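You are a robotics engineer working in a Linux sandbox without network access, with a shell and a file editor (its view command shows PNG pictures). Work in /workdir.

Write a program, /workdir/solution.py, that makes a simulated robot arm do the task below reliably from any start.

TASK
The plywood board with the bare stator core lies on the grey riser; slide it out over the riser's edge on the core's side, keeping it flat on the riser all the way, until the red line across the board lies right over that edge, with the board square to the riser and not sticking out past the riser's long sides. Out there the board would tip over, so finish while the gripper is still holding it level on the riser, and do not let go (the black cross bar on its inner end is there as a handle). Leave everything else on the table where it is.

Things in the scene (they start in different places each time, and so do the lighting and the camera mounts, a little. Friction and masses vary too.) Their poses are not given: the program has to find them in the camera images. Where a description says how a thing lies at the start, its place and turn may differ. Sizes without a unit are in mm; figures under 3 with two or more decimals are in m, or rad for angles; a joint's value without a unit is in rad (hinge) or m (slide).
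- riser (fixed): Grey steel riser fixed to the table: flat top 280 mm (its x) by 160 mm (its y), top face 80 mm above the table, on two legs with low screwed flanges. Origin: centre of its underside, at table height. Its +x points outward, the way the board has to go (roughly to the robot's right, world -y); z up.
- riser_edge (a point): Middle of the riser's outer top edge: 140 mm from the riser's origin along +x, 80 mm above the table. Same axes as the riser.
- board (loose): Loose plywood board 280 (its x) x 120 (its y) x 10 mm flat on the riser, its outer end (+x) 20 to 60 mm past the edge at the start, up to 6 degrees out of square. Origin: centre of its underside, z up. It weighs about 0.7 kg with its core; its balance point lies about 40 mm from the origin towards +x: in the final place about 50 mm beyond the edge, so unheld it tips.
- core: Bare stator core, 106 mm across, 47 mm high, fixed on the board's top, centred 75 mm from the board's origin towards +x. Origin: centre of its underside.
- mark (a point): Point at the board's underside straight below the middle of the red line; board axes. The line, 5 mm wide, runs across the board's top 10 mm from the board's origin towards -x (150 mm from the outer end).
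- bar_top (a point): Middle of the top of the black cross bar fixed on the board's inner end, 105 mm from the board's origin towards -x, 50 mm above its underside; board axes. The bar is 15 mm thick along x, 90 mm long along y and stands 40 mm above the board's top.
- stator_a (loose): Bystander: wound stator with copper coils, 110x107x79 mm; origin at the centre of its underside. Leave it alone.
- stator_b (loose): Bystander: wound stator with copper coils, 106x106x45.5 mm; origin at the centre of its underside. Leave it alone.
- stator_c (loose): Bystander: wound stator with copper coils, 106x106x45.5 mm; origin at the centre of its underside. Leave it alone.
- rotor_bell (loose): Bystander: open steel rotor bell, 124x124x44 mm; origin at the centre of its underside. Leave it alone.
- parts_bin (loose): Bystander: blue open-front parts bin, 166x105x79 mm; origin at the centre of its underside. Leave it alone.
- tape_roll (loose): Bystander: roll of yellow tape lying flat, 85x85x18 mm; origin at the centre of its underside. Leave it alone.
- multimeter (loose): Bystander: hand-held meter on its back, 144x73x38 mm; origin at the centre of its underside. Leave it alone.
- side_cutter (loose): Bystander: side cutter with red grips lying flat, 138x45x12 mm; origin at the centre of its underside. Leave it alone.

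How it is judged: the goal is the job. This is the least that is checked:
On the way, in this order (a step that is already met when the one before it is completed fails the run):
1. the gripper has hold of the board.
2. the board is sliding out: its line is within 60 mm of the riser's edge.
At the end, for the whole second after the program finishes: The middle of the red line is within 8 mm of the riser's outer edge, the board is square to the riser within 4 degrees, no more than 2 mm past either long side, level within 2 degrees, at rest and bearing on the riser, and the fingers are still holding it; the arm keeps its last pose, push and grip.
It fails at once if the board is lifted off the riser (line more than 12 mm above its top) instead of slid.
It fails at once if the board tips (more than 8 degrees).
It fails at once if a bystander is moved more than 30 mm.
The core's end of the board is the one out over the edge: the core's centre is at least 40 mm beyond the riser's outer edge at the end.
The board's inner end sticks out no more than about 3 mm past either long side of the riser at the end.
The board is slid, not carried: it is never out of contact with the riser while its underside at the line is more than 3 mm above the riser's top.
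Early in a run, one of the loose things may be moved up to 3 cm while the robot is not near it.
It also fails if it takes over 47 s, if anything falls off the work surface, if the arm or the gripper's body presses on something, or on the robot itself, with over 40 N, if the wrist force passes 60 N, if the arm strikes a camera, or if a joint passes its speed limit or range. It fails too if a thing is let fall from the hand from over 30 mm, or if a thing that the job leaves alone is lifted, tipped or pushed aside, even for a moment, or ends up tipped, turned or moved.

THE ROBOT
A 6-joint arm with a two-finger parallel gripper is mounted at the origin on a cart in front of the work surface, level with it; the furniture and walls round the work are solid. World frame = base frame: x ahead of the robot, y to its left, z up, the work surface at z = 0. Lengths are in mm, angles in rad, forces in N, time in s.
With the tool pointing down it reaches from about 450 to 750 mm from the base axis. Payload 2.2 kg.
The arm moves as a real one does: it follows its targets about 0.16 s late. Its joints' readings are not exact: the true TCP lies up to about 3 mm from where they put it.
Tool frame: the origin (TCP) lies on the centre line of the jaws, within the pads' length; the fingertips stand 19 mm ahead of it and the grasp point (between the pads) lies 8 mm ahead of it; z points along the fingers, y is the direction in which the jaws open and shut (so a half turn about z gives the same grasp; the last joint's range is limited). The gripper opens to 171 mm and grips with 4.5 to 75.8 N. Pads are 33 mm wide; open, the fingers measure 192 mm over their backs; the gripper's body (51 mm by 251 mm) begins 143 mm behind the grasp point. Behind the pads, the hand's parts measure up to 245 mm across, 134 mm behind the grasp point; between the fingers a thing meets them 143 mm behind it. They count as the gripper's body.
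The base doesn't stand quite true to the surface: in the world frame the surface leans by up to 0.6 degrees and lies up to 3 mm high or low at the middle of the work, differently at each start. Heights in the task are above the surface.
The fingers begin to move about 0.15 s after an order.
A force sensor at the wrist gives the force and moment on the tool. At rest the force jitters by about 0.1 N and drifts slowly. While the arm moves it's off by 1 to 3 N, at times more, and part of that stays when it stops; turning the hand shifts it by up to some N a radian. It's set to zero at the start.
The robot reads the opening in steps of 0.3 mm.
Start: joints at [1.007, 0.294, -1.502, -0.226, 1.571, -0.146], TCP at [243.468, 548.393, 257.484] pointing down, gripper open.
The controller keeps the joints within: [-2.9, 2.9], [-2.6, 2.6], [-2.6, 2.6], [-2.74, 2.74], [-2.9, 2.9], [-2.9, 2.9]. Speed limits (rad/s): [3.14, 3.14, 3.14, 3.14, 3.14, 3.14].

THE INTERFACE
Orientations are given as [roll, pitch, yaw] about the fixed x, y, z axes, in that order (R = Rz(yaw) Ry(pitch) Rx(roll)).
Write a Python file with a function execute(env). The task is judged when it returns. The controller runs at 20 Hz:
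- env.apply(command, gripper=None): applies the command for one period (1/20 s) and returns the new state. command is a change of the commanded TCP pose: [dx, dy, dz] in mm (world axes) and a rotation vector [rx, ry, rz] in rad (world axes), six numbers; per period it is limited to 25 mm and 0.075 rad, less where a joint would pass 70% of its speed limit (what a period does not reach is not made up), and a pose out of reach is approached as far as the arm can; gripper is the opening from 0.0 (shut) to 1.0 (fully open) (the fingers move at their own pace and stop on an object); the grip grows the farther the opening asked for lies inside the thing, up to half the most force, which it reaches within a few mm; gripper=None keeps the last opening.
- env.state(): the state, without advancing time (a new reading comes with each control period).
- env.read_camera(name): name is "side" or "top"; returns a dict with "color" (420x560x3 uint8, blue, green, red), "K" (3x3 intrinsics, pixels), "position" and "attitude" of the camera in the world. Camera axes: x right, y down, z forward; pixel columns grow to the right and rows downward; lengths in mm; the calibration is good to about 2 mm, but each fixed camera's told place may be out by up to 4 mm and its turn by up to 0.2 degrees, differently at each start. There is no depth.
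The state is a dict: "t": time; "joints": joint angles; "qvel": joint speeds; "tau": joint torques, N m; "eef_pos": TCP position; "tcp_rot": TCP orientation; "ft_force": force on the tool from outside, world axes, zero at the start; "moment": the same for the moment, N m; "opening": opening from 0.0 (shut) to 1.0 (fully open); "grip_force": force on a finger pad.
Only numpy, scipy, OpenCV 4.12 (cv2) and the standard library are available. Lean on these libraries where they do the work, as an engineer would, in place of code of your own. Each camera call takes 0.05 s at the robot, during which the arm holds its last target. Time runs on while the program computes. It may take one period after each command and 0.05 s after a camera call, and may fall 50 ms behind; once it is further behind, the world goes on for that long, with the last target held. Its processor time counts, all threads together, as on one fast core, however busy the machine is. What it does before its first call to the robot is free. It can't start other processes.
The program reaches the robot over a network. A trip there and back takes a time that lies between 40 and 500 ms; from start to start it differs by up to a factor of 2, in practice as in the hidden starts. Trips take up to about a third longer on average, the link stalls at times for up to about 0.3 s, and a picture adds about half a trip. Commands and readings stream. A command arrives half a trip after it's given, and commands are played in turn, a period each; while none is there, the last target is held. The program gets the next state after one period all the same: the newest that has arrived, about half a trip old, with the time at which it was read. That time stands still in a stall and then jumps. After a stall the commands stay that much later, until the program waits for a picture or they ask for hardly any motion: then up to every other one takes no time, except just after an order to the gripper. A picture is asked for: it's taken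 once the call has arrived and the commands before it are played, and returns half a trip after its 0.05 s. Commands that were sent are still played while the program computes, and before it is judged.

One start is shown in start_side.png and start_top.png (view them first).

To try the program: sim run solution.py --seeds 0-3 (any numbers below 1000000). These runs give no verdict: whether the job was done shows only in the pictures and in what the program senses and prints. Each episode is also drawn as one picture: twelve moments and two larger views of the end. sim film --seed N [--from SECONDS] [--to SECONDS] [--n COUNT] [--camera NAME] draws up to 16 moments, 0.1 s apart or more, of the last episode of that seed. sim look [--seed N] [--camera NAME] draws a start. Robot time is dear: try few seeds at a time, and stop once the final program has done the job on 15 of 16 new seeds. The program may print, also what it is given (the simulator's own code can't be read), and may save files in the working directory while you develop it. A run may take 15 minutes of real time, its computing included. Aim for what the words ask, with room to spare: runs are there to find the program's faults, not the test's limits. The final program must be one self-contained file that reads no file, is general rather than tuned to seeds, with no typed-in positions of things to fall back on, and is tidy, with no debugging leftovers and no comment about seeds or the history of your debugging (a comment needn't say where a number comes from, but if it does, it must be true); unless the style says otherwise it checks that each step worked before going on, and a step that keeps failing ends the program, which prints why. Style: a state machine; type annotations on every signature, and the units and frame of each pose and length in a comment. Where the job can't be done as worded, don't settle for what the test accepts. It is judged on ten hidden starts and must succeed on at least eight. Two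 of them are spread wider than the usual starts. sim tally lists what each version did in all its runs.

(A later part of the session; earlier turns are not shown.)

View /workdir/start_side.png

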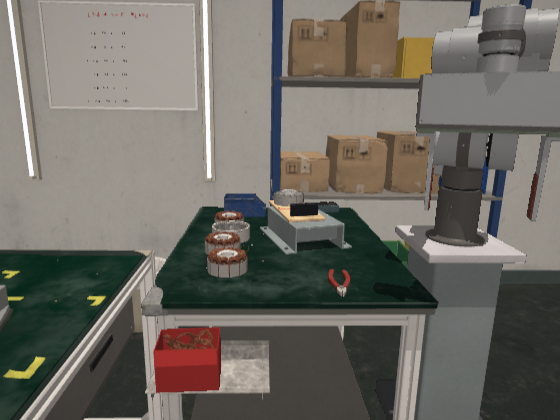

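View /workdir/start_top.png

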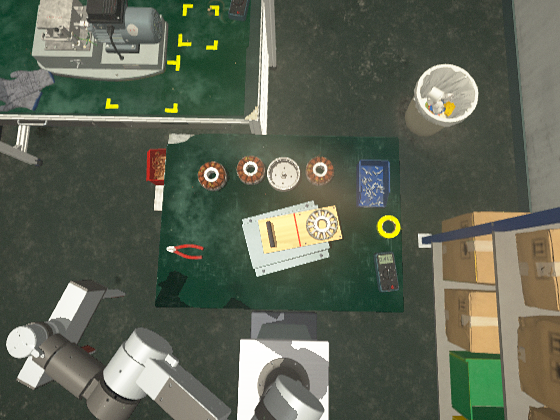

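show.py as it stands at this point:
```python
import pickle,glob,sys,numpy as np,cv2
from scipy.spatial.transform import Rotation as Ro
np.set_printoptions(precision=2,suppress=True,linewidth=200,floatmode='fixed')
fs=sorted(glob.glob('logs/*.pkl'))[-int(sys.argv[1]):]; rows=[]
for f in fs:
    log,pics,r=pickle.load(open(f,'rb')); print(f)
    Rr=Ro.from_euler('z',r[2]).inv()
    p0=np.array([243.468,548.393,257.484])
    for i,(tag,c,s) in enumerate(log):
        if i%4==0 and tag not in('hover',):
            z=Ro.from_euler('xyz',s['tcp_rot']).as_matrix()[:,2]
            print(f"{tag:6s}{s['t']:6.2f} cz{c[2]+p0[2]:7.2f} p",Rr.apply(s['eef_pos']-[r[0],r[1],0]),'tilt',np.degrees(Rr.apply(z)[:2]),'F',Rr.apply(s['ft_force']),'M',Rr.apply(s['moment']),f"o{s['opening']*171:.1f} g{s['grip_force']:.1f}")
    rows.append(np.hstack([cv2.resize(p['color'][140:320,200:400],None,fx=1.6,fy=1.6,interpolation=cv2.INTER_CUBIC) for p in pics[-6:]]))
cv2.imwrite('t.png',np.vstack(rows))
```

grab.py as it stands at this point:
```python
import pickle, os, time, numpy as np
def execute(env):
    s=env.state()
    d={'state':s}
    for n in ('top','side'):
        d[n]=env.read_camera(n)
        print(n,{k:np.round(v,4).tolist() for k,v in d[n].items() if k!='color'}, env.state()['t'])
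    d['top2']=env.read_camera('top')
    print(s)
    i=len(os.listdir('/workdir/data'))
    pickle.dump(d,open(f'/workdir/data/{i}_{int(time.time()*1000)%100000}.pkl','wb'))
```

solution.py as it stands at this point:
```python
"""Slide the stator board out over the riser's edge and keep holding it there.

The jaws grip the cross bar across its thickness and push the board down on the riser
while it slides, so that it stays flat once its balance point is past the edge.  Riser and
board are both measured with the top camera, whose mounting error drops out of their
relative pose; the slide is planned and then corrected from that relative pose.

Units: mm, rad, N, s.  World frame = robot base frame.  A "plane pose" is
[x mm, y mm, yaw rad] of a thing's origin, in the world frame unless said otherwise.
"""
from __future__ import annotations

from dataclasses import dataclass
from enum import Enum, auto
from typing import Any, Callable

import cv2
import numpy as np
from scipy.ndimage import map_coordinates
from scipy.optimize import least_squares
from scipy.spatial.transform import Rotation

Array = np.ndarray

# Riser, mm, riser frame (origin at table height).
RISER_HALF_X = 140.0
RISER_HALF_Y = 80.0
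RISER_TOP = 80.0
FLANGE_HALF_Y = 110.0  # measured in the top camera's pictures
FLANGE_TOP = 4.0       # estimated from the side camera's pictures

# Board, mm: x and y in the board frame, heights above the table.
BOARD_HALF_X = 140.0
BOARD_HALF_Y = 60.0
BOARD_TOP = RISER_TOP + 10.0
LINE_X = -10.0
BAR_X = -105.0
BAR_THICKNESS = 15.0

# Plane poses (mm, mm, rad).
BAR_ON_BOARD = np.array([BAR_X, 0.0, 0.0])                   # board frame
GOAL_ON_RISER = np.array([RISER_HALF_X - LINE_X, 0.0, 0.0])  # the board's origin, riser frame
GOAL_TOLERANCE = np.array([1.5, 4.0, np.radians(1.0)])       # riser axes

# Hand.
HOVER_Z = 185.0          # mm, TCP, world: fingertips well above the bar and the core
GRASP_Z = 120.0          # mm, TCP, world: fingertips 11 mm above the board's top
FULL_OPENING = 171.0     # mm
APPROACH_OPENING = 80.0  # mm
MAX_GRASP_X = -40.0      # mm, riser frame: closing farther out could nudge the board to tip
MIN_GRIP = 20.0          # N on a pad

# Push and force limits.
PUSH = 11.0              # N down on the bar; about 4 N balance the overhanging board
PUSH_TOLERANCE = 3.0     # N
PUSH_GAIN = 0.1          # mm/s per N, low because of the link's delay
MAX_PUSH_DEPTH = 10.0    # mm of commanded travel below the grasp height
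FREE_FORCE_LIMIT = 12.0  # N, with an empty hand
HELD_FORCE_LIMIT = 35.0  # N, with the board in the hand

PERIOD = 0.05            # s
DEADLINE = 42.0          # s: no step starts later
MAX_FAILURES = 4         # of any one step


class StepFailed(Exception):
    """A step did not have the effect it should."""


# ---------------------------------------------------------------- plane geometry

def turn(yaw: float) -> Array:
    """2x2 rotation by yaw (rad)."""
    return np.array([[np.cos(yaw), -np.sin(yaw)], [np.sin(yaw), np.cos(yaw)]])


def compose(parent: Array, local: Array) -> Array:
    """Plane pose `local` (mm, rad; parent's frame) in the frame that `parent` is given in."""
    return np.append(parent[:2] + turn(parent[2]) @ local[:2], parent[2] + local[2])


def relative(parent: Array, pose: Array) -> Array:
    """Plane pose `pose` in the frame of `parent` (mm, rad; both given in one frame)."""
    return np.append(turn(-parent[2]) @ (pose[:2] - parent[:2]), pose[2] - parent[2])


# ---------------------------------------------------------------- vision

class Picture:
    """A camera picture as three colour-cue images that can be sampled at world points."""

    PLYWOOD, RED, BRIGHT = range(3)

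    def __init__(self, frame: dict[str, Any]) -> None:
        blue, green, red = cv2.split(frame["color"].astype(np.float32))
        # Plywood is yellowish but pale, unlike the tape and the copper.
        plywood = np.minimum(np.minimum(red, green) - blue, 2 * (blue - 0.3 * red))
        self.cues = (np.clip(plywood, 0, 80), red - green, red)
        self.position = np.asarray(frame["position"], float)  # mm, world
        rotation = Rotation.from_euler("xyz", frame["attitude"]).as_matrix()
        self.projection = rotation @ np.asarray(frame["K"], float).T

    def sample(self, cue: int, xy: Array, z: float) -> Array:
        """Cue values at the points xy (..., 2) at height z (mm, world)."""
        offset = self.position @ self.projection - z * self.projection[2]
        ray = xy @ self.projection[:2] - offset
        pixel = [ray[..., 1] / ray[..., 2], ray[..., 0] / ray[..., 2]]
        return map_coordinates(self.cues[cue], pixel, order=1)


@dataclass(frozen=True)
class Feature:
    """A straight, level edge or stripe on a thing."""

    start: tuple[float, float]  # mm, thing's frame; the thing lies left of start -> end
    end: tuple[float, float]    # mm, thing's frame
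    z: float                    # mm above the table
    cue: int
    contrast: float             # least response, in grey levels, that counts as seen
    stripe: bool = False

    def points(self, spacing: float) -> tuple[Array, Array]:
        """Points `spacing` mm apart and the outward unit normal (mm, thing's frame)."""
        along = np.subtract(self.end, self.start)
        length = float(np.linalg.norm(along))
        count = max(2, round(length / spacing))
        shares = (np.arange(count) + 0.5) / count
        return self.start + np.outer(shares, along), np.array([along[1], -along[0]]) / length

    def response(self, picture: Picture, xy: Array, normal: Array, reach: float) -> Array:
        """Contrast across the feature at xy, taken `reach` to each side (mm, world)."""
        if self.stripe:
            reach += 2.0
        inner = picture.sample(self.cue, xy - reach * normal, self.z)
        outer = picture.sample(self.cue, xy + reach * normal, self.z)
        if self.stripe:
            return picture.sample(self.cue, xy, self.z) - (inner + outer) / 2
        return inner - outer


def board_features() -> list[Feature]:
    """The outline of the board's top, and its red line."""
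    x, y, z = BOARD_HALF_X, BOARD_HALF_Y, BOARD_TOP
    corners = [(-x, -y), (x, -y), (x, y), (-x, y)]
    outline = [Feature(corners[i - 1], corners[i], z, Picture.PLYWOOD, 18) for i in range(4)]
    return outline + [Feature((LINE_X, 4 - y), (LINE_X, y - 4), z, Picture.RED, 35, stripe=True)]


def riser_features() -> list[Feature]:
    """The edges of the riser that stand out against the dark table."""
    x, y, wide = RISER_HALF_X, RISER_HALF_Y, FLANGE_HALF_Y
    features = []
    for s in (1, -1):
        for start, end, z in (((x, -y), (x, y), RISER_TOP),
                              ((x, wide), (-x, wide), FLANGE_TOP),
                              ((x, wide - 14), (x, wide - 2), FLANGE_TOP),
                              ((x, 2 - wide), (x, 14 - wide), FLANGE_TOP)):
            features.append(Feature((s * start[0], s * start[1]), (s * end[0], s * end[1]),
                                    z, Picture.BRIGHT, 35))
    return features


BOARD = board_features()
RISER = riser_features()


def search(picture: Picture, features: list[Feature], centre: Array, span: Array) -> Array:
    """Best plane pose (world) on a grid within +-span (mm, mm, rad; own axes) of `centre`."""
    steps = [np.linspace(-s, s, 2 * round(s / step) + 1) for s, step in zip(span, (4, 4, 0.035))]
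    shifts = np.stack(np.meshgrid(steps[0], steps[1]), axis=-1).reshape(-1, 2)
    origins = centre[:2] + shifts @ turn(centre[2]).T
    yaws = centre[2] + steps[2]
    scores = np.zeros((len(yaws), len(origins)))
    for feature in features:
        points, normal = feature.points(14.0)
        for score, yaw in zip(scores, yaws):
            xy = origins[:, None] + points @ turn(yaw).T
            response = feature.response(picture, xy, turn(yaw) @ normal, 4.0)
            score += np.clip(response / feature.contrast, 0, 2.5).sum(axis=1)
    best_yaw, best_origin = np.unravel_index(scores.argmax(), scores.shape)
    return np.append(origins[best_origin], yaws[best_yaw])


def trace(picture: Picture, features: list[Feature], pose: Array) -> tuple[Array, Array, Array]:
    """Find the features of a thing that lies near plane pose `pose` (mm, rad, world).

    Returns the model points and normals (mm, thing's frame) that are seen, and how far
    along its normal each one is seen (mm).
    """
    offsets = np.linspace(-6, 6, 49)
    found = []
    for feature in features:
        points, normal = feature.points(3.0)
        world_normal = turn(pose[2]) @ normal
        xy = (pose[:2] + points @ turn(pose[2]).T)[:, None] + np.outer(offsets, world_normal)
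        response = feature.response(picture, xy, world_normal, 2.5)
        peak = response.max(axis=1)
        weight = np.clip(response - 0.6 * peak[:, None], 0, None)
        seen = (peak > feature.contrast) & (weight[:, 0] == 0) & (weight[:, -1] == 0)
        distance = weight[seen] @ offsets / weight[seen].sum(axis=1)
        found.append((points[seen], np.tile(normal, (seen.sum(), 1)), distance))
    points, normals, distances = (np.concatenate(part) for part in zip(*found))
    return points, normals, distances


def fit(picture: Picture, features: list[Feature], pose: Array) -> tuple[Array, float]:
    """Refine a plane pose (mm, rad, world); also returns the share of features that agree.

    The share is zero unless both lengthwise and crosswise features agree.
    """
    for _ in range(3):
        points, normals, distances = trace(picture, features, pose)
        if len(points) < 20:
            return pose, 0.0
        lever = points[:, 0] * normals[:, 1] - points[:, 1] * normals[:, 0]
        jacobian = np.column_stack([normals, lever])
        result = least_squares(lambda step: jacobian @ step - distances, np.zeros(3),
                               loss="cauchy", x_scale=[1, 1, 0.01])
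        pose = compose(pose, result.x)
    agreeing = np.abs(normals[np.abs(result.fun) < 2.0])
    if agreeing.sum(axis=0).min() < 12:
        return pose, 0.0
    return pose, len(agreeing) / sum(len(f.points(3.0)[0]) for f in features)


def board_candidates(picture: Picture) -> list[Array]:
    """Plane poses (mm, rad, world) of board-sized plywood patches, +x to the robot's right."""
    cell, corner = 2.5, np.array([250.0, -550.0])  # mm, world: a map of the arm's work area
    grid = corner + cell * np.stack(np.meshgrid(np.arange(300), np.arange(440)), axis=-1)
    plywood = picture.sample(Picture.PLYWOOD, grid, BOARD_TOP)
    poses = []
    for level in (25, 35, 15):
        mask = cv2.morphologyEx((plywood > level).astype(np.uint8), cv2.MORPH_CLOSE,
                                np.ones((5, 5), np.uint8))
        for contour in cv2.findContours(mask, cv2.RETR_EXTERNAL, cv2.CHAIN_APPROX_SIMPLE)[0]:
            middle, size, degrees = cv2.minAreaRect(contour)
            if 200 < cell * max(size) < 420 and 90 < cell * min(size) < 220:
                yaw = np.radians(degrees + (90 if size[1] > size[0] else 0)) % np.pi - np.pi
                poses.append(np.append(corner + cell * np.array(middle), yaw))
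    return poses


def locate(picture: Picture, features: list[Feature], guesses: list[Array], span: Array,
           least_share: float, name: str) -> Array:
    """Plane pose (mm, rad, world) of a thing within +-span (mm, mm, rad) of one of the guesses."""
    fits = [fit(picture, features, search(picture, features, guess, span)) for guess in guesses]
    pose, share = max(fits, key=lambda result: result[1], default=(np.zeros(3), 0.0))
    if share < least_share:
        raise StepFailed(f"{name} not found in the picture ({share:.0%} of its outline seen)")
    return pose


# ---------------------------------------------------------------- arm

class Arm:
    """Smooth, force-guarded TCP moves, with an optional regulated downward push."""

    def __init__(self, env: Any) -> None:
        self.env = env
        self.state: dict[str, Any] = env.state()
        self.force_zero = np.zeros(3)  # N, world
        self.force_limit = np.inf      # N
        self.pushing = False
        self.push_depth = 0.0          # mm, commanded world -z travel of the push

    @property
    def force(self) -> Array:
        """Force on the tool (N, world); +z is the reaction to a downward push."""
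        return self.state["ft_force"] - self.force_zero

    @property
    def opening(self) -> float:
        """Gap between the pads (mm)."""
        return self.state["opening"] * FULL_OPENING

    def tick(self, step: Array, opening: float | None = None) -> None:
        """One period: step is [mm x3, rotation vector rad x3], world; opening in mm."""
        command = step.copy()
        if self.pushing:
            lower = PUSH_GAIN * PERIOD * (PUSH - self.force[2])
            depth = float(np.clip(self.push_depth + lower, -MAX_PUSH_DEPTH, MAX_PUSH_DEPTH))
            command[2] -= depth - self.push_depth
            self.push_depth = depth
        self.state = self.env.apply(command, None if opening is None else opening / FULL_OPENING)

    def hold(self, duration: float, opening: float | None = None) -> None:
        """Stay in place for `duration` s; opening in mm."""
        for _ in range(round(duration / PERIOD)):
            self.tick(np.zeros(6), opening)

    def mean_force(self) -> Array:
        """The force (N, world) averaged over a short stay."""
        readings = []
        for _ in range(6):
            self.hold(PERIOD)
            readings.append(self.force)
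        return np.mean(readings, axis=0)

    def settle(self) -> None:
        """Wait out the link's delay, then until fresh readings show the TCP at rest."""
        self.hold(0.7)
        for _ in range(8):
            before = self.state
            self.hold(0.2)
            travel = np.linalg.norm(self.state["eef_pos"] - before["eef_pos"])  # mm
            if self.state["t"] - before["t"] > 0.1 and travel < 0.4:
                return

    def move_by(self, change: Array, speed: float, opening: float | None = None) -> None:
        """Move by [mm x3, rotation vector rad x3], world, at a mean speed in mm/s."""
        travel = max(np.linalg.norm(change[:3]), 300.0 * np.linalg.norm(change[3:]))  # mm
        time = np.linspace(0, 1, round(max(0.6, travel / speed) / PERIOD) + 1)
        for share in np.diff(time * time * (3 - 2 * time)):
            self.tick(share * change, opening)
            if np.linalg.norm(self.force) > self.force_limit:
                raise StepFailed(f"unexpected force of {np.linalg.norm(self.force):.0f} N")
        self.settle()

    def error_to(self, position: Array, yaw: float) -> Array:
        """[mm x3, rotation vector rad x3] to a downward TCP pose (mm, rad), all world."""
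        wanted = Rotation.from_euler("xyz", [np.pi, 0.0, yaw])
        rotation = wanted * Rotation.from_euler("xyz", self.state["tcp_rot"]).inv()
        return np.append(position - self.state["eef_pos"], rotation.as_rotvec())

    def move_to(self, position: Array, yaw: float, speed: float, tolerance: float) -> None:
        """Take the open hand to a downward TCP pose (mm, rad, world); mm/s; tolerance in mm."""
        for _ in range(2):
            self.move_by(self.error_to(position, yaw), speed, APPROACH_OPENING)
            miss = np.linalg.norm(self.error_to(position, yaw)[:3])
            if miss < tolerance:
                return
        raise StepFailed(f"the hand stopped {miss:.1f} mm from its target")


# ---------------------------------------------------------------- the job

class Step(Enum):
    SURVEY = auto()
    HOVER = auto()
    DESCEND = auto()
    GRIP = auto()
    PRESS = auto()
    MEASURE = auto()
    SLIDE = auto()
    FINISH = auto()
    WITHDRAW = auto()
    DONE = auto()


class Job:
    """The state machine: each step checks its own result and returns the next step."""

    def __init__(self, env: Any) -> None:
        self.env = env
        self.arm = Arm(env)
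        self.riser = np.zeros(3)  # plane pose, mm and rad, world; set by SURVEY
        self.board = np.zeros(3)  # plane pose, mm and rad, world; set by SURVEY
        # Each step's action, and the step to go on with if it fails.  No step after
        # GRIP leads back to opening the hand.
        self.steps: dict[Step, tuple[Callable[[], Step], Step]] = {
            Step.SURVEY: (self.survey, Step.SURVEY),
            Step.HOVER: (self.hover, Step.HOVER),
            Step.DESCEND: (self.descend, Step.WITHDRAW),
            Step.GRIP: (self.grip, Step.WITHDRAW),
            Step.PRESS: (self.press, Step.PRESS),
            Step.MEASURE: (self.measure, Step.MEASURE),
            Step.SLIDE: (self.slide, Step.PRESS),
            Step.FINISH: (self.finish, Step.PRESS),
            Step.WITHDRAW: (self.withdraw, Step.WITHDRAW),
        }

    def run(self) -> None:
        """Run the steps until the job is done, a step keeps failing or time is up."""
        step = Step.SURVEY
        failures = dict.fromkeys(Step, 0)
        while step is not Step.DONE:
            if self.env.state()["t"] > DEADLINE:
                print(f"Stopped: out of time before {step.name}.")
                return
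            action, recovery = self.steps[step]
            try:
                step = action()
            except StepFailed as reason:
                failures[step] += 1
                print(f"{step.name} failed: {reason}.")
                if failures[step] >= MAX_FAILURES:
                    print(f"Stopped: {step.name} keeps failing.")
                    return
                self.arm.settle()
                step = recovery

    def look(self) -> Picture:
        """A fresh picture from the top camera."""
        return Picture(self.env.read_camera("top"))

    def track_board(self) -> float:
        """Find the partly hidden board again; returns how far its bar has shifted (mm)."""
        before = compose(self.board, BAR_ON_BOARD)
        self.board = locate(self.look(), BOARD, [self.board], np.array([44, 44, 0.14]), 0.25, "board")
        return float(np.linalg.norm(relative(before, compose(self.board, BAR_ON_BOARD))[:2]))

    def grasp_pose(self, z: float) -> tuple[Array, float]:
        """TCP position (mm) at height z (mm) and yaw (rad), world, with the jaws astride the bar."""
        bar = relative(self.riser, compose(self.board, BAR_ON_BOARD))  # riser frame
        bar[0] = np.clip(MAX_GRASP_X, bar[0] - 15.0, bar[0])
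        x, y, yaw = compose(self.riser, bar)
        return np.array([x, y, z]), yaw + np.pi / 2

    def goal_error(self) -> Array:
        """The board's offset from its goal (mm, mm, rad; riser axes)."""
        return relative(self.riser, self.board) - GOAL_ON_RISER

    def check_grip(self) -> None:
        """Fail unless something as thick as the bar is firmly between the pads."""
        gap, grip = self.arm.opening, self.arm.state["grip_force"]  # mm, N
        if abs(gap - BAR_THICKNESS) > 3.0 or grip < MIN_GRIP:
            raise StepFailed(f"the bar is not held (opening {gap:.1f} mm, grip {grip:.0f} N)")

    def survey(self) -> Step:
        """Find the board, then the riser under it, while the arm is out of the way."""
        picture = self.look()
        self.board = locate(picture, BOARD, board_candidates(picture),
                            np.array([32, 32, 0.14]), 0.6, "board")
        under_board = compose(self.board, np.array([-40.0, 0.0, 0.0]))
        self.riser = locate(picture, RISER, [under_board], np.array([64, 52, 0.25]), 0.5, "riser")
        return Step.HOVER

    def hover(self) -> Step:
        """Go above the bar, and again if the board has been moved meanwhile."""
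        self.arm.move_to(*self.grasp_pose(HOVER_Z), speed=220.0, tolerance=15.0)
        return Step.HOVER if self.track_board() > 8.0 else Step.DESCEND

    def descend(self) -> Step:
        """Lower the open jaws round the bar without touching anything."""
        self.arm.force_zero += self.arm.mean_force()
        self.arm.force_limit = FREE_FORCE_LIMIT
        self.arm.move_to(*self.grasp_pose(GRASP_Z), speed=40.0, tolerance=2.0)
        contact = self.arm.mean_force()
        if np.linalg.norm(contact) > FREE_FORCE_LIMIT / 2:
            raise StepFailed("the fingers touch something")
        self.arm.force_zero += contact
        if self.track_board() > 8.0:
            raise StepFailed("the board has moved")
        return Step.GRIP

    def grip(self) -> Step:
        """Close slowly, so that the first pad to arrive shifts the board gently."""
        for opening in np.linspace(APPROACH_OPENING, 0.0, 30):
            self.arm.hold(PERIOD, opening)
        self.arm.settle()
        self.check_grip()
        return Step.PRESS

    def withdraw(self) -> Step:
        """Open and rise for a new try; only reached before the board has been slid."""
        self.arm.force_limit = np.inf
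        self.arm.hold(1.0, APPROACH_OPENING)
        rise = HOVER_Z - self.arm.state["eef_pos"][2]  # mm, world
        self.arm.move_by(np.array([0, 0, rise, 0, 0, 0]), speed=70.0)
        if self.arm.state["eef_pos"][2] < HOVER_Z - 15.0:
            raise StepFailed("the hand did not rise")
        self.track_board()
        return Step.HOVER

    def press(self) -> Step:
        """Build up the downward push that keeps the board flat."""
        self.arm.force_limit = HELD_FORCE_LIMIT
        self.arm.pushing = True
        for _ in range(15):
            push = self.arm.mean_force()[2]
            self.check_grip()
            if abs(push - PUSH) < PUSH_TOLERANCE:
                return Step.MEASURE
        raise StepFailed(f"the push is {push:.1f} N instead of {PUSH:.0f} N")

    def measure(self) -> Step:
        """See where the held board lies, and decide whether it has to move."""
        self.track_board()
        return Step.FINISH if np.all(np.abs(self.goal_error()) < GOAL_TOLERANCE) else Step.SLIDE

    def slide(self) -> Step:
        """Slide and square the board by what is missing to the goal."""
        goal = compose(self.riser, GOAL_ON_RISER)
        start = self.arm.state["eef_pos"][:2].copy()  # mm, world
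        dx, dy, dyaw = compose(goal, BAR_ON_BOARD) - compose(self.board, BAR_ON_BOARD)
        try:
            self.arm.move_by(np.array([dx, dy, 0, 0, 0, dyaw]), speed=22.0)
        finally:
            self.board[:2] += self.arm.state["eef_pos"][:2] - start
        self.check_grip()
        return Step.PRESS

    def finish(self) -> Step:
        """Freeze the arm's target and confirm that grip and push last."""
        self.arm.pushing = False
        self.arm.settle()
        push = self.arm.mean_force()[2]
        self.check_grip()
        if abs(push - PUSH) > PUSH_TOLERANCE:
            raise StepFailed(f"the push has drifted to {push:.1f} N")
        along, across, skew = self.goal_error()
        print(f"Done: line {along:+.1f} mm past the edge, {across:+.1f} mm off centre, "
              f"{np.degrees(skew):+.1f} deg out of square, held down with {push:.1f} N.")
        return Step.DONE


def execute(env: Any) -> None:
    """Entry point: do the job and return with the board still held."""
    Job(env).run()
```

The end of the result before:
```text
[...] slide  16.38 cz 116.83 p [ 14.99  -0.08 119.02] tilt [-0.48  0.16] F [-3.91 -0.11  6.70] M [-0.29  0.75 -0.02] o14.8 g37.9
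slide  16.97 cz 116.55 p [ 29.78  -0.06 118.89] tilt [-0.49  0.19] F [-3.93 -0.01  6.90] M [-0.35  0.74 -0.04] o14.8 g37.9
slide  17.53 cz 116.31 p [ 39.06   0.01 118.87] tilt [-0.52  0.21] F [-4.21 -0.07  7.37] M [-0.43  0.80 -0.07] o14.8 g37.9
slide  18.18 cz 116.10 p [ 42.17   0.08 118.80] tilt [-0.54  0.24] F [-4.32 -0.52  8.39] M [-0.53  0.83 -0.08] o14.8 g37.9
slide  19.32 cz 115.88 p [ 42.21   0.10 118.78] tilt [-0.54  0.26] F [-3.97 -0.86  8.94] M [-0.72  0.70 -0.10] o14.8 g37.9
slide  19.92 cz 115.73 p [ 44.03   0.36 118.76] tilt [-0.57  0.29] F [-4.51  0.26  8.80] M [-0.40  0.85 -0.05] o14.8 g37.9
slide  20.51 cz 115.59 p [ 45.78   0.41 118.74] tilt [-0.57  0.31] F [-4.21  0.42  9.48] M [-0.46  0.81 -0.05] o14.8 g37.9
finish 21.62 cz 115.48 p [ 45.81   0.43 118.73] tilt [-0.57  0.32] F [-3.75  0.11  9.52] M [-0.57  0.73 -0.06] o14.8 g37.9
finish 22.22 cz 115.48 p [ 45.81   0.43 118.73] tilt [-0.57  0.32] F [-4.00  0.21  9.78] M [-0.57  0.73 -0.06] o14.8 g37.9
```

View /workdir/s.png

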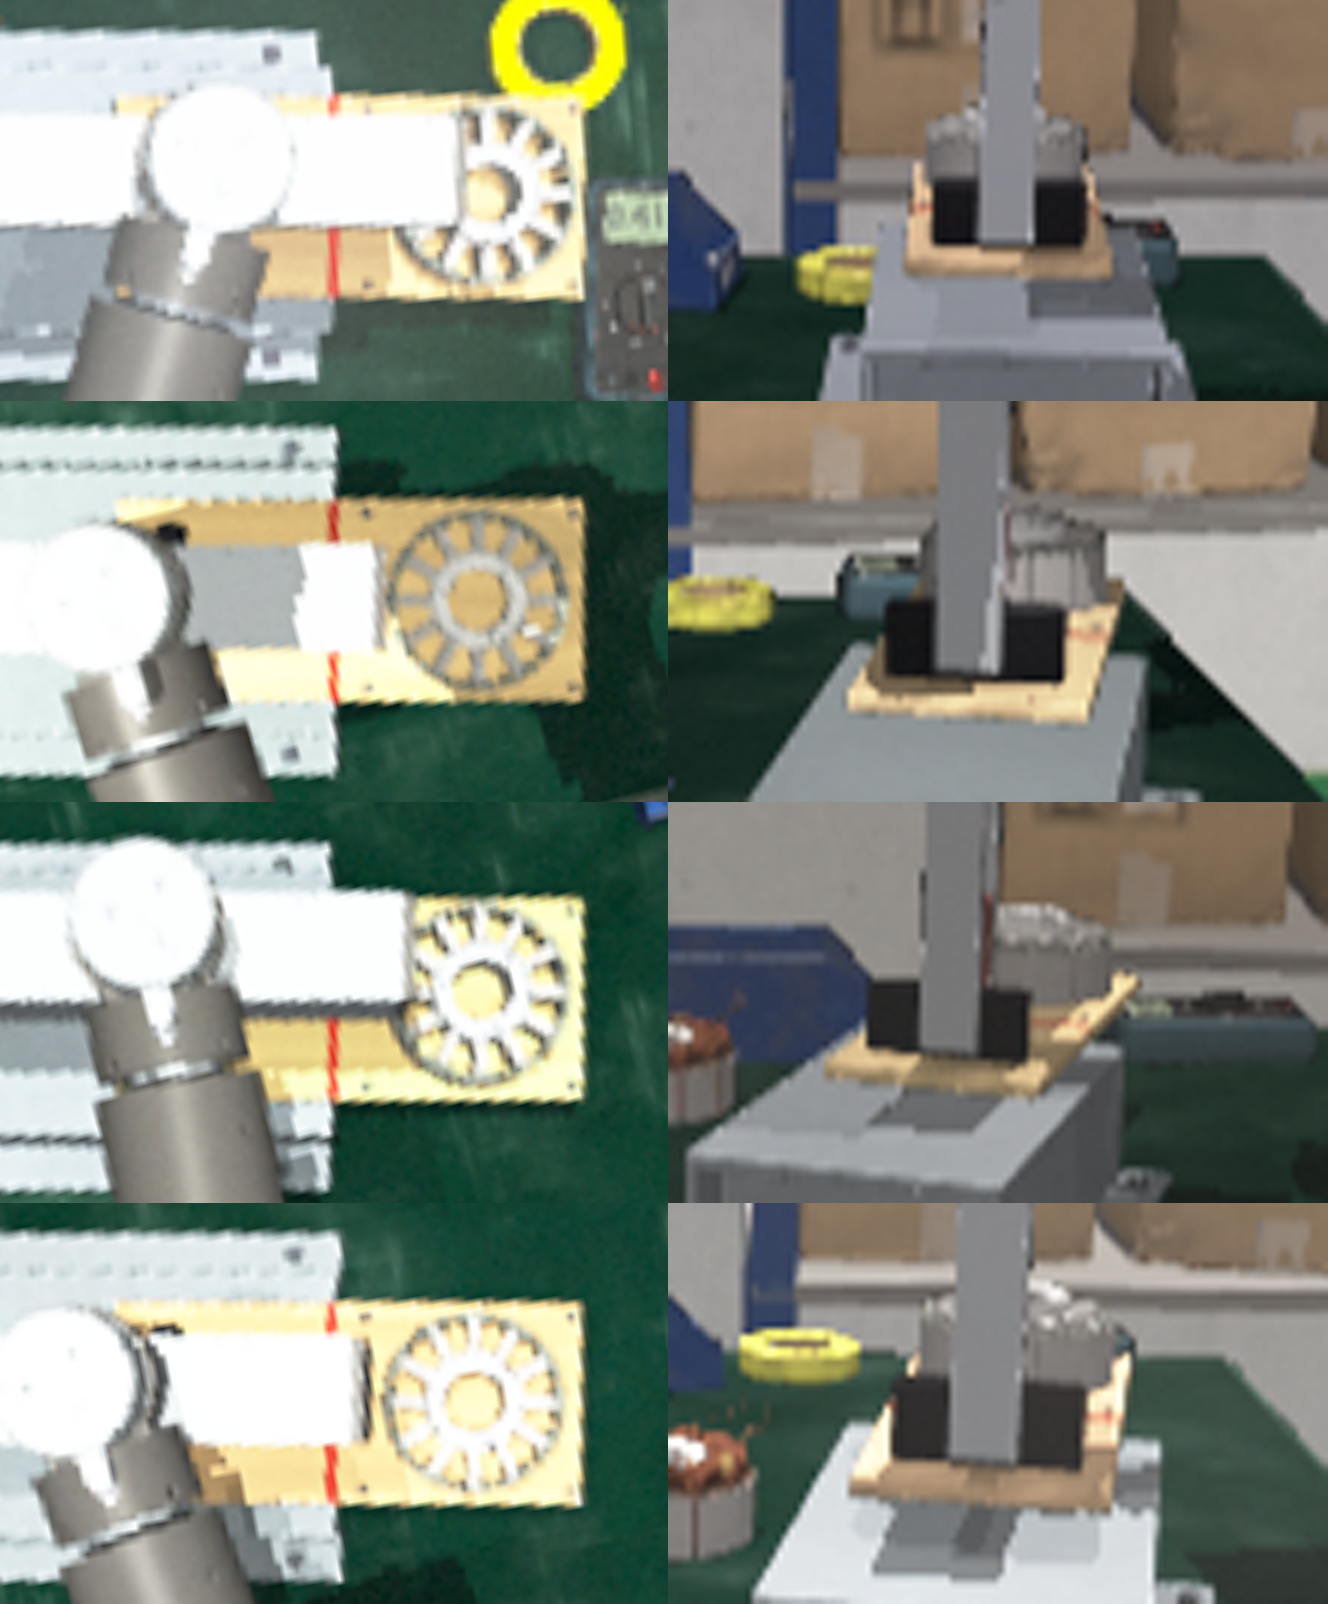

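```bash
cd /workdir; python3 - <<'E'
s=open('solution.py').read()
def rep(a,b):
    global s
    assert a in s,a
    s=s.replace(a,b)
rep("PUSH = 11.0 ","PUSH = 12.0 ")
rep('''FREE_FORCE_LIMIT = 12.0''','''UPRIGHT_GAIN = 0.6       # 1/s, against the wrist's flexing under push and drag
MAX_TILT_TRIM = 0.025    # rad about world x and y
FREE_FORCE_LIMIT = 12.0''')
rep('''DEADLINE = 42.0          # s: no step starts later
MAX_FAILURES = 4         # of any one step''','''DEADLINE = 40.0          # s: no step starts later
MAX_TRIES = 6            # of any one step''')
rep('''with an optional regulated downward push."""''','''optionally pushing down with the hand kept upright."""''')
rep('''        self.push_depth = 0.0          # mm, commanded world -z travel of the push
''','''        self.push_depth = 0.0          # mm, commanded world -z travel of the push
        self.tilt_trim = np.zeros(2)   # rad, commanded turn about world x and y
''')
rep('''        command = step.copy()
        if self.pushing:
            lower = PUSH_GAIN * PERIOD * (PUSH - self.force[2])
            depth = float(np.clip(self.push_depth + lower, -MAX_PUSH_DEPTH, MAX_PUSH_DEPTH))
            command[2] -= depth - self.push_depth
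            self.push_depth = depth
''','''        command = step + self.regulate() if self.pushing else step
''')
rep('''    def tick(self''','''    def regulate(self) -> Array:
        """One period's [mm x3, rad x3] (world) towards the set push and an upright hand."""
        lower = PUSH_GAIN * PERIOD * (PUSH - self.force[2])
        depth = float(np.clip(self.push_depth + lower, -MAX_PUSH_DEPTH, MAX_PUSH_DEPTH))
        fingers = Rotation.from_euler("xyz", self.state["tcp_rot"]).apply([0.0, 0.0, 1.0])
        righting = UPRIGHT_GAIN * PERIOD * np.cross(fingers, [0.0, 0.0, -1.0])[:2]
        trim = np.clip(self.tilt_trim + righting, -MAX_TILT_TRIM, MAX_TILT_TRIM)
        step = np.array([0.0, 0.0, self.push_depth - depth, *(trim - self.tilt_trim), 0.0])
        self.push_depth, self.tilt_trim = depth, trim
        return step

    def tick(self''')
rep('''        failures = dict.fromkeys(Step, 0)''','''        tries = dict.fromkeys(Step, 0)''')
rep('''            action, recovery = self.steps[step]
''','''            if tries[step] == MAX_TRIES:
                print(f"Stopped: no progress after {MAX_TRIES} tries of {step.name}.")
                return
            tries[step] += 1
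            action, recovery = self.steps[step]
''')
rep('''                failures[step] += 1
''','')
rep('''                if failures[step] >= MAX_FAILURES:
                    print(f"Stopped: {step.name} keeps failing.")
                    return
''','')
open('solution.py','w').write(s)
E
sed -i 's/round(j.arm.push_depth,1))/round(j.arm.push_depth,1),np.round(np.degrees(j.arm.tilt_trim),2))/; s/^def execute(env):/def execute(env):\n    np.set_printoptions(suppress=True)/' wrap.txt
cat solution.py wrap.txt > dev.py; sim run dev.py --seeds 4,7,8 | grep -v -e SURVEY -e DESCEND;python3 show.py 3 > o.txt; grep -E "press|slide|finish|pkl" o.txt | awk 'NR%3==0 || /pkl/' | cut -c1-150
```

```bash
cd /workdir; cat > t3.py <<'E'
import solution as S,pickle,glob,numpy as np
np.set_printoptions(precision=1,suppress=True)
rng=np.random.default_rng(0)
def alt(f,g,t):
    f=dict(f); f['color']=np.clip(f['color']*g*np.array(t)+rng.normal(0,3,f['color'].shape),0,255).astype(np.uint8); return S.Picture(f)
L=[pickle.load(open(f,'rb')) for f in sorted(glob.glob('logs/*.pkl'))[2:]]
for g,t in [(1,(1,1,1)),(.5,(1,1,1)),(.65,(1,1,1)),(1.2,(1,1,1)),(1.3,(1,1,1)),(1,(.88,1,1.08)),(1,(1.12,1,.92)),(.8,(.85,1,1.05))]:
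    E=[];bad=0
    for log,pics,r in L:
        try:
            p=alt(pics[1],g,t)
            b=S.locate(p,S.BOARD,S.board_candidates(p),np.array([32,32,.14]),.6,'board')
            rr=S.locate(p,S.RISER,[S.compose(b,np.array([-40.,0,0]))],np.array([64,52,.25]),.5,'riser')
            goal=S.compose(rr,S.GOAL_ON_RISER)
            e=S.locate(alt(pics[-2],g,t),S.BOARD,[goal+rng.uniform(-1,1,3)*[30,30,.1]*.8],np.array([44,44,.14]),.25,'held')
            E.append((S.relative(rr,e)-S.GOAL_ON_RISER)*[1,1,57.3])
        except S.StepFailed as x: print('  ',x)
    print(g,t,len(E),np.abs(E).max(0))
E
python3 t3.py
```

```text
seed 4: ran (25.06 s, 0.1 s of it while the program computed)
  peaks (forces smoothed over 0.04 s; joint_speed as a share of its limit): {'wrist_N': 12.28, 'joint_speed': 0.18}
  printed:
    HOVER 4.9 [44.4 -2.3 -3.9] [ 0.3  0.5 -0.1] 0.0 [0. 0.]
    GRIP 10.9 [44.4 -2.4 -3.9] [ 0.5 -0.4 -0.2] 0.0 [0. 0.]
    PRESS 13.1 [44.4 -2.4 -3.9] [-4.7 -1.4  9.9] 1.4 [0.02 0.08]
    MEASURE 13.4 [44.5 -2.3 -4.3] [-4.7 -1.4  9.9] 1.4 [0.02 0.08]
    SLIDE 19.1 [145.6  -6.6  -4.3] [ 0.7  4.3 10.2] 3.0 [-0.39  0.49]
    PRESS 19.4 [145.6  -6.6  -4.3] [ 0.6  4.3 10.3] 3.0 [-0.4   0.51]
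    MEASURE 19.8 [145.3   0.8  -0.1] [ 0.6  4.3 10.3] 3.0 [-0.4   0.51]
    SLIDE 21.3 [149.9   0.2  -0.1] [ 1.2  4.2 10.3] 3.3 [-0.4   0.57]
    PRESS 21.6 [149.9   0.2  -0.1] [ 1.4  4.4 10.3] 3.3 [-0.4   0.58]
    MEASURE 22.1 [149.9   0.4   0.2] [ 1.4  4.4 10.3] 3.3 [-0.4   0.58]
    Done: line -0.1 mm past the edge, +0.4 mm off centre, +0.2 deg out of square, held down with 10.4 N.
    FINISH 23.2 [149.9   0.4   0.2] [ 1.3  4.3 10.4] 3.3 [-0.4   0.58]
    [ 624.   69. -107.]
seed 7: ran (24.79 s, 0.17 s of it while the program computed)
  peaks (forces smoothed over 0.04 s; joint_speed as a share of its limit): {'wrist_N': 14.25, 'joint_speed': 0.18}
  printed:
    HOVER 3.8 [32.9  6.9  3.5] [-0.  -0.2 -0.1] 0.0 [0. 0.]
    GRIP 9.6 [33.4  7.   3.6] [ 0.2 -1.6 -0.1] 0.0 [0. 0.]
    PRESS 11.7 [33.4  7.   3.6] [-4.3 -4.2  9.9] 1.5 [-0.   0.1]
    MEASURE 12.1 [31.6  7.4  3.3] [-4.3 -4.2  9.9] 1.5 [-0.   0.1]
    SLIDE 18.3 [144.2   6.2   3.3] [0.7 5.4 8. ] 4.7 [-0.69  0.32]
    PRESS 19.5 [144.2   6.2   3.3] [-1.7  4.9 10.8] 5.1 [-0.75  0.39]
    MEASURE 19.8 [144.6   0.9   0.2] [-1.7  4.9 10.8] 5.1 [-0.75  0.39]
    SLIDE 21.3 [149.4   1.1   0.2] [1.2 5.4 9.7] 5.3 [-0.79  0.45]
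    PRESS 21.6 [149.4   1.1   0.2] [1.  5.6 9.6] 5.4 [-0.8   0.46]
    MEASURE 21.9 [149.6   1.    0.3] [1.  5.6 9.6] 5.4 [-0.8   0.46]
    Done: line -0.4 mm past the edge, +1.0 mm off centre, +0.3 deg out of square, held down with 9.7 N.
    FINISH 23.1 [149.6   1.    0.3] [0.9 5.6 9.6] 5.4 [-0.8   0.46]
    [ 514.  228. -101.]
seed 8: ran (23.39 s, 0.14 s of it while the program computed)
  peaks (forces smoothed over 0.04 s; joint_speed as a share of its limit): {'wrist_N': 13.42, 'joint_speed': 0.21}
  printed:
    HOVER 4.4 [55.3 -1.6 -1.6] [-0.1  0.7  0. ] 0.0 [0. 0.]
    GRIP 10.5 [55.5 -1.6 -1.5] [ 1.  -0.3 -1. ] 0.0 [0. 0.]
    PRESS 12.0 [55.5 -1.6 -1.5] [-4.5 -0.9 10.5] 1.2 [0.   0.05]
    MEASURE 12.3 [55.5 -1.3 -1.8] [-4.5 -0.9 10.5] 1.2 [0.   0.05]
    SLIDE 17.6 [147.7  -1.5  -1.8] [-2.2  4.3 11.9] 2.2 [-0.36  0.4 ]
    PRESS 17.9 [147.7  -1.5  -1.8] [-2.5  4.5 11.9] 2.2 [-0.36  0.41]
    MEASURE 18.3 [147.6   2.2  -0.1] [-2.5  4.5 11.9] 2.2 [-0.36  0.41]
    SLIDE 19.8 [150.3   0.5  -0.1] [1.2 4.2 9.6] 2.4 [-0.37  0.45]
    PRESS 20.1 [150.3   0.5  -0.1] [1.2 4.1 9.8] 2.5 [-0.37  0.45]
    MEASURE 20.4 [150.3   1.    0.1] [1.2 4.1 9.8] 2.5 [-0.37  0.45]
    Done: line +0.3 mm past the edge, +1.0 mm off centre, +0.1 deg out of square, held down with 9.7 N.
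    FINISH 21.6 [150.3   1.    0.1] [0.9 3.9 9.6] 2.5 [-0.37  0.45]
    [473.  94. -78.]
seed 4 drawn, picture: /workdir/pics/film_15_4.png
seed 7 drawn, picture: /workdir/pics/film_15_7.png
seed 8 drawn, picture: /workdir/pics/film_15_8.png
3 run
logs/179921358651.pkl
press  11.22 cz 119.70 p [-60.25   4.93 120.00] tilt [0.02 0.01] F [-0.52  0.98 -0.13] M [ 0.14 -0.12  0.14] o14.8 g37.8
press  11.83 cz 119.07 p [-60.29   5.23 119.99] tilt [0.00 0.07] F [ 0.94 -1.54  4.81] M [-0.68 -0.58  0.00] o14.8 g37.9
press  12.41 cz 118.76 p [-60.35   5.48 119.98] tilt [-0.02  0.10] F [ 1.42 -3.09  8.46] M [-1.20 -0.80 -0.11] o14.8 g37.9
press  13.03 cz 118.59 p [-60.38   5.58 119.98] tilt [-0.02  0.11] F [ 1.57 -3.94 10.33] M [-1.43 -0.91 -0.15] o14.8 g37.9
slide  14.00 cz 118.54 p [-60.39   5.68 119.98] tilt [-0.08  0.09] F [ 0.62 -4.51 11.33] M [-1.55 -0.76 -0.19] o14.8 g37.9
slide  14.57 cz 118.38 p [-56.82   5.25 119.99] tilt [-0.33  0.04] F [-4.85  0.07  7.82] M [-0.24  0.51 -0.06] o14.8 g38.0
slide  15.19 cz 118.12 p [-43.70   4.66 120.02] tilt [-0.28  0.04] F [-4.81  0.30  7.47] M [-0.23  0.59 -0.04] o14.8 g38.0
slide  15.79 cz 117.90 p [-26.31   3.94 120.06] tilt [-0.21  0.07] F [-4.74 -0.31  8.60] M [-0.27  0.69 -0.05] o14.8 g37.9
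slide  16.39 cz 117.68 p [ -7.68   3.14 120.10] tilt [-0.16  0.08] F [-5.12 -0.08  8.79] M [-0.30  0.78 -0.06] o14.8 g37.9
slide  16.97 cz 117.50 p [ 10.38   2.40 120.15] tilt [-0.12  0.10] F [-4.98 -0.26  9.36] M [-0.34  0.85 -0.05] o14.8 g37.9
slide  17.60 cz 117.36 p [ 27.33   1.72 120.19] tilt [-0.08  0.10] F [-5.08  0.29  9.54] M [-0.33  0.92 -0.06] o14.8 g37.9
slide  18.19 cz 117.23 p [ 37.78   1.32 120.22] tilt [-0.06  0.10] F [-4.95  0.11  9.77] M [-0.32  0.96 -0.04] o14.8 g37.9
slide  18.78 cz 117.11 p [ 40.75   1.25 120.23] tilt [-0.06  0.09] F [-5.03 -0.34 10.07] M [-0.39  1.02 -0.07] o14.8 g37.9
press  19.38 cz 117.00 p [ 40.75   1.25 120.23] tilt [-0.06  0.09] F [-5.35 -0.17 10.09] M [-0.39  1.05 -0.07] o14.8 g37.9
slide  20.40 cz 116.89 p [ 42.00   1.29 120.23] tilt [-0.03  0.07] F [-5.43  0.64  9.94] M [-0.16  1.08 -0.02] o14.8 g37.9
slide  20.99 cz 116.78 p [ 45.40   0.66 120.24] tilt [-0.01  0.05] F [-5.28  0.41 10.21] M [-0.07  1.12  0.01] o14.8 g37.9
press  21.55 cz 116.69 p [ 45.40   0.66 120.24] tilt [-0.02  0.05] F [-5.43  0.47 10.23] M [-0.05  1.13 -0.00] o14.8 g37.9
finish 22.57 cz 116.68 p [ 45.40   0.67 120.24] tilt [-0.02  0.05] F [-5.41  0.33 10.33] M [-0.05  1.13 -0.00] o14.8 g37.9
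finish 23.21 cz 116.68 p [ 45.40   0.66 120.24] tilt [-0.02  0.05] F [-5.44  0.28 10.21] M [-0.07  1.13 -0.00] o14.8 g37.9
logs/179921358728.pkl
press   9.88 cz 119.69 p [-71.23   0.88 119.97] tilt [0.06 0.03] F [1.99 0.36 0.11] M [ 0.08 -0.19  0.02] o14.8 g37.8
press  10.48 cz 119.09 p [-71.63   1.17 119.96] tilt [-0.02  0.07] F [ 4.10 -1.72  5.59] M [-0.52 -0.88 -0.11] o14.8 g37.8
press  11.09 cz 118.75 p [-71.85   1.36 119.96] tilt [-0.05  0.10] F [ 4.66 -2.45  8.02] M [-0.78 -1.04 -0.18] o14.8 g37.8
press  11.68 cz 118.56 p [-71.92   1.43 119.95] tilt [-0.06  0.10] F [ 5.25 -3.21 10.38] M [-1.02 -1.19 -0.18] o14.8 g37.8
slide  12.63 cz 118.49 p [-71.96   1.49 119.95] tilt [-0.07  0.10] F [ 5.40 -4.00 11.61] M [-1.25 -1.28 -0.24] o14.8 g37.8
slide  13.23 cz 118.17 p [-67.92   0.40 119.91] tilt [-0.37 -0.04] F [-4.20 -0.10  5.71] M [0.22 0.82 0.06] o14.8 g37.8
slide  13.82 cz 117.78 p [-55.98   0.24 119.79] tilt [-0.33 -0.04] F [-4.03  0.40  6.37] M [0.21 0.92 0.05] o14.8 g37.8
slide  14.43 cz 117.40 p [-39.08   0.15 119.61] tilt [-0.27 -0.02] F [-4.34  0.13  5.91] M [0.12 1.07 0.04] o14.8 g37.8
slide  15.03 cz 117.04 p [-19.91   0.06 119.41] tilt [-0.22 -0.00] F [-4.25 -0.11  6.16] M [0.06 1.19 0.02] o14.8 g37.8
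slide  15.61 cz 116.67 p [ -0.96   0.00 119.21] tilt [-0.17  0.01] F [-4.15 -0.20  5.93] M [0.01 1.28 0.02] o14.8 g37.8
slide  16.21 cz 116.32 p [ 16.83  -0.00 119.03] tilt [-0.14  0.03] F [-4.14  0.14  6.39] M [-0.03  1.35  0.01] o14.8 g37.8
slide  16.79 cz 115.99 p [ 30.58   0.04 118.88] tilt [-0.12  0.05] F [-4.36  0.27  7.00] M [-0.07  1.40 -0.01] o14.8 g37.8
slide  17.43 cz 115.69 p [ 39.43   0.16 118.79] tilt [-0.11  0.06] F [-4.35 -0.19  7.92] M [-0.12  1.48 -0.01] o14.8 g37.8
slide  18.01 cz 115.44 p [ 40.63   0.21 118.78] tilt [-0.12  0.07] F [-5.02 -0.45  8.33] M [-0.20  1.54 -0.02] o14.8 g37.8
press  18.61 cz 115.19 p [ 40.72   0.23 118.78] tilt [-0.10  0.07] F [-4.74 -0.49  8.61] M [-0.30  1.54 -0.03] o14.8 g37.8
press  19.18 cz 114.98 p [ 40.74   0.23 118.78] tilt [-0.09  0.07] F [-4.90 -0.73  8.75] M [-0.35  1.60 -0.04] o14.8 g37.8
slide  20.11 cz 114.90 p [ 40.74   0.24 118.77] tilt [-0.08  0.06] F [-3.79 -3.92 12.48] M [-1.21  1.30 -0.04] o14.8 g37.8
slide  20.73 cz 114.82 p [ 45.38   0.44 118.73] tilt [-0.03  0.06] F [-5.15  0.17  9.69] M [-0.00  1.72  0.02] o14.8 g37.8
slide  21.32 cz 114.67 p [ 45.56   0.43 118.73] tilt [-0.04  0.06] F [-5.30  0.08 10.05] M [-0.06  1.75  0.02] o14.8 g37.8
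finish 22.22 cz 114.60 p [ 45.56   0.43 118.73] tilt [-0.04  0.06] F [-5.37  0.06 10.22] M [-0.06  1.77  0.02] o14.8 g37.8
finish 22.82 cz 114.60 p [ 45.56   0.43 118.73] tilt [-0.04  0.06] F [-5.34 -0.03 10.09] M [-0.05  1.78  0.02] o14.8 g37.8
logs/179921359011.pkl
press  10.62 cz 119.81 p [-49.57   1.40 120.00] tilt [0.02 0.00] F [ 0.14  1.12 -0.93] M [ 0.22 -0.12  0.14] o14.8 g37.9
press  11.02 cz 119.15 p [-49.58   1.56 119.99] tilt [0.02 0.03] F [-0.61 -0.94  2.74] M [-0.45 -0.04  0.02] o14.8 g37.9
press  11.82 cz 118.88 p [-49.58   2.18 119.98] tilt [0.01 0.13] F [-0.55 -4.21  9.57] M [-1.55  0.04 -0.25] o14.8 g37.9
slide  12.80 cz 118.83 p [-49.57   2.31 119.98] tilt [-0.01  0.14] F [-0.96 -4.60 11.38] M [-1.67  0.12 -0.26] o14.8 g37.9
slide  13.42 cz 118.67 p [-45.41   2.95 119.98] tilt [-0.20  0.16] F [-4.18 -0.55  7.47] M [-0.57  0.59 -0.09] o14.8 g37.9
slide  13.97 cz 118.46 p [-33.90   3.13 119.98] tilt [-0.20  0.16] F [-4.65 -0.14  8.83] M [-0.48  0.70 -0.07] o14.8 g37.9
slide  14.60 cz 118.29 p [-15.73   3.03 119.98] tilt [-0.15  0.15] F [-5.10  0.13  9.76] M [-0.44  0.83 -0.05] o14.8 g37.9
slide  15.20 cz 118.16 p [  3.83   2.87 119.98] tilt [-0.10  0.14] F [-5.22 -0.05  9.90] M [-0.41  0.95 -0.05] o14.8 g37.9
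slide  15.84 cz 118.05 p [ 23.15   2.18 119.99] tilt [-0.05  0.13] F [-4.73 -0.20  9.92] M [-0.35  1.05 -0.05] o14.8 g37.9
slide  16.43 cz 117.94 p [ 36.52   2.03 119.98] tilt [-0.03  0.11] F [-5.20 -0.33  9.96] M [-0.35  1.11 -0.05] o14.8 g37.9
slide  17.03 cz 117.85 p [ 42.47   2.05 119.99] tilt [-0.02  0.09] F [-5.27 -0.43 10.93] M [-0.34  1.17 -0.05] o14.8 g37.9
press  17.60 cz 117.82 p [ 42.67   2.08 119.99] tilt [-0.01  0.07] F [-5.35 -1.25 11.74] M [-0.52  1.23 -0.07] o14.8 g37.9
slide  18.61 cz 117.80 p [ 42.74   2.11 119.99] tilt [-0.01  0.04] F [-5.28 -1.05 11.71] M [-0.42  1.22 -0.08] o14.8 g37.9
slide  19.20 cz 117.70 p [ 45.23   0.47 119.99] tilt [0.01 0.03] F [-3.84  2.16  9.02] M [0.58 0.91 0.13] o14.8 g37.9
press  19.76 cz 117.56 p [ 45.31   0.39 119.99] tilt [0.01 0.04] F [-4.33  2.16  9.53] M [0.49 0.98 0.11] o14.8 g37.9
finish 20.77 cz 117.50 p [ 45.31   0.39 119.99] tilt [0.01 0.04] F [-4.36  2.14  9.62] M [0.46 1.00 0.11] o14.8 g37.9
finish 21.35 cz 117.50 p [ 45.31   0.39 119.99] tilt [0.01 0.04] F [-4.42  1.93  9.56] M [0.45 0.99 0.10] o14.8 g37.9
```

```text
1 (1, 1, 1) 7 [0.5 1.9 0.4]
0.5 (1, 1, 1) 7 [0.6 1.9 0.4]
0.65 (1, 1, 1) 7 [0.5 1.8 0.8]
   board not found in the picture (59% of its outline seen)
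1.2 (1, 1, 1) 6 [1.  2.4 1. ]
   board not found in the picture (0% of its outline seen)
   board not found in the picture (57% of its outline seen)
   board not found in the picture (57% of its outline seen)
   board not found in the picture (56% of its outline seen)
   board not found in the picture (56% of its outline seen)
1.3 (1, 1, 1) 2 [1.5 2.2 1.1]
1 (0.88, 1, 1.08) 7 [0.5 1.7 0.3]
   board not found in the picture (59% of its outline seen)
1 (1.12, 1, 0.92) 6 [0.7 3.2 0.6]
0.8 (0.85, 1, 1.05) 7 [0.7 1.7 0.6]
```

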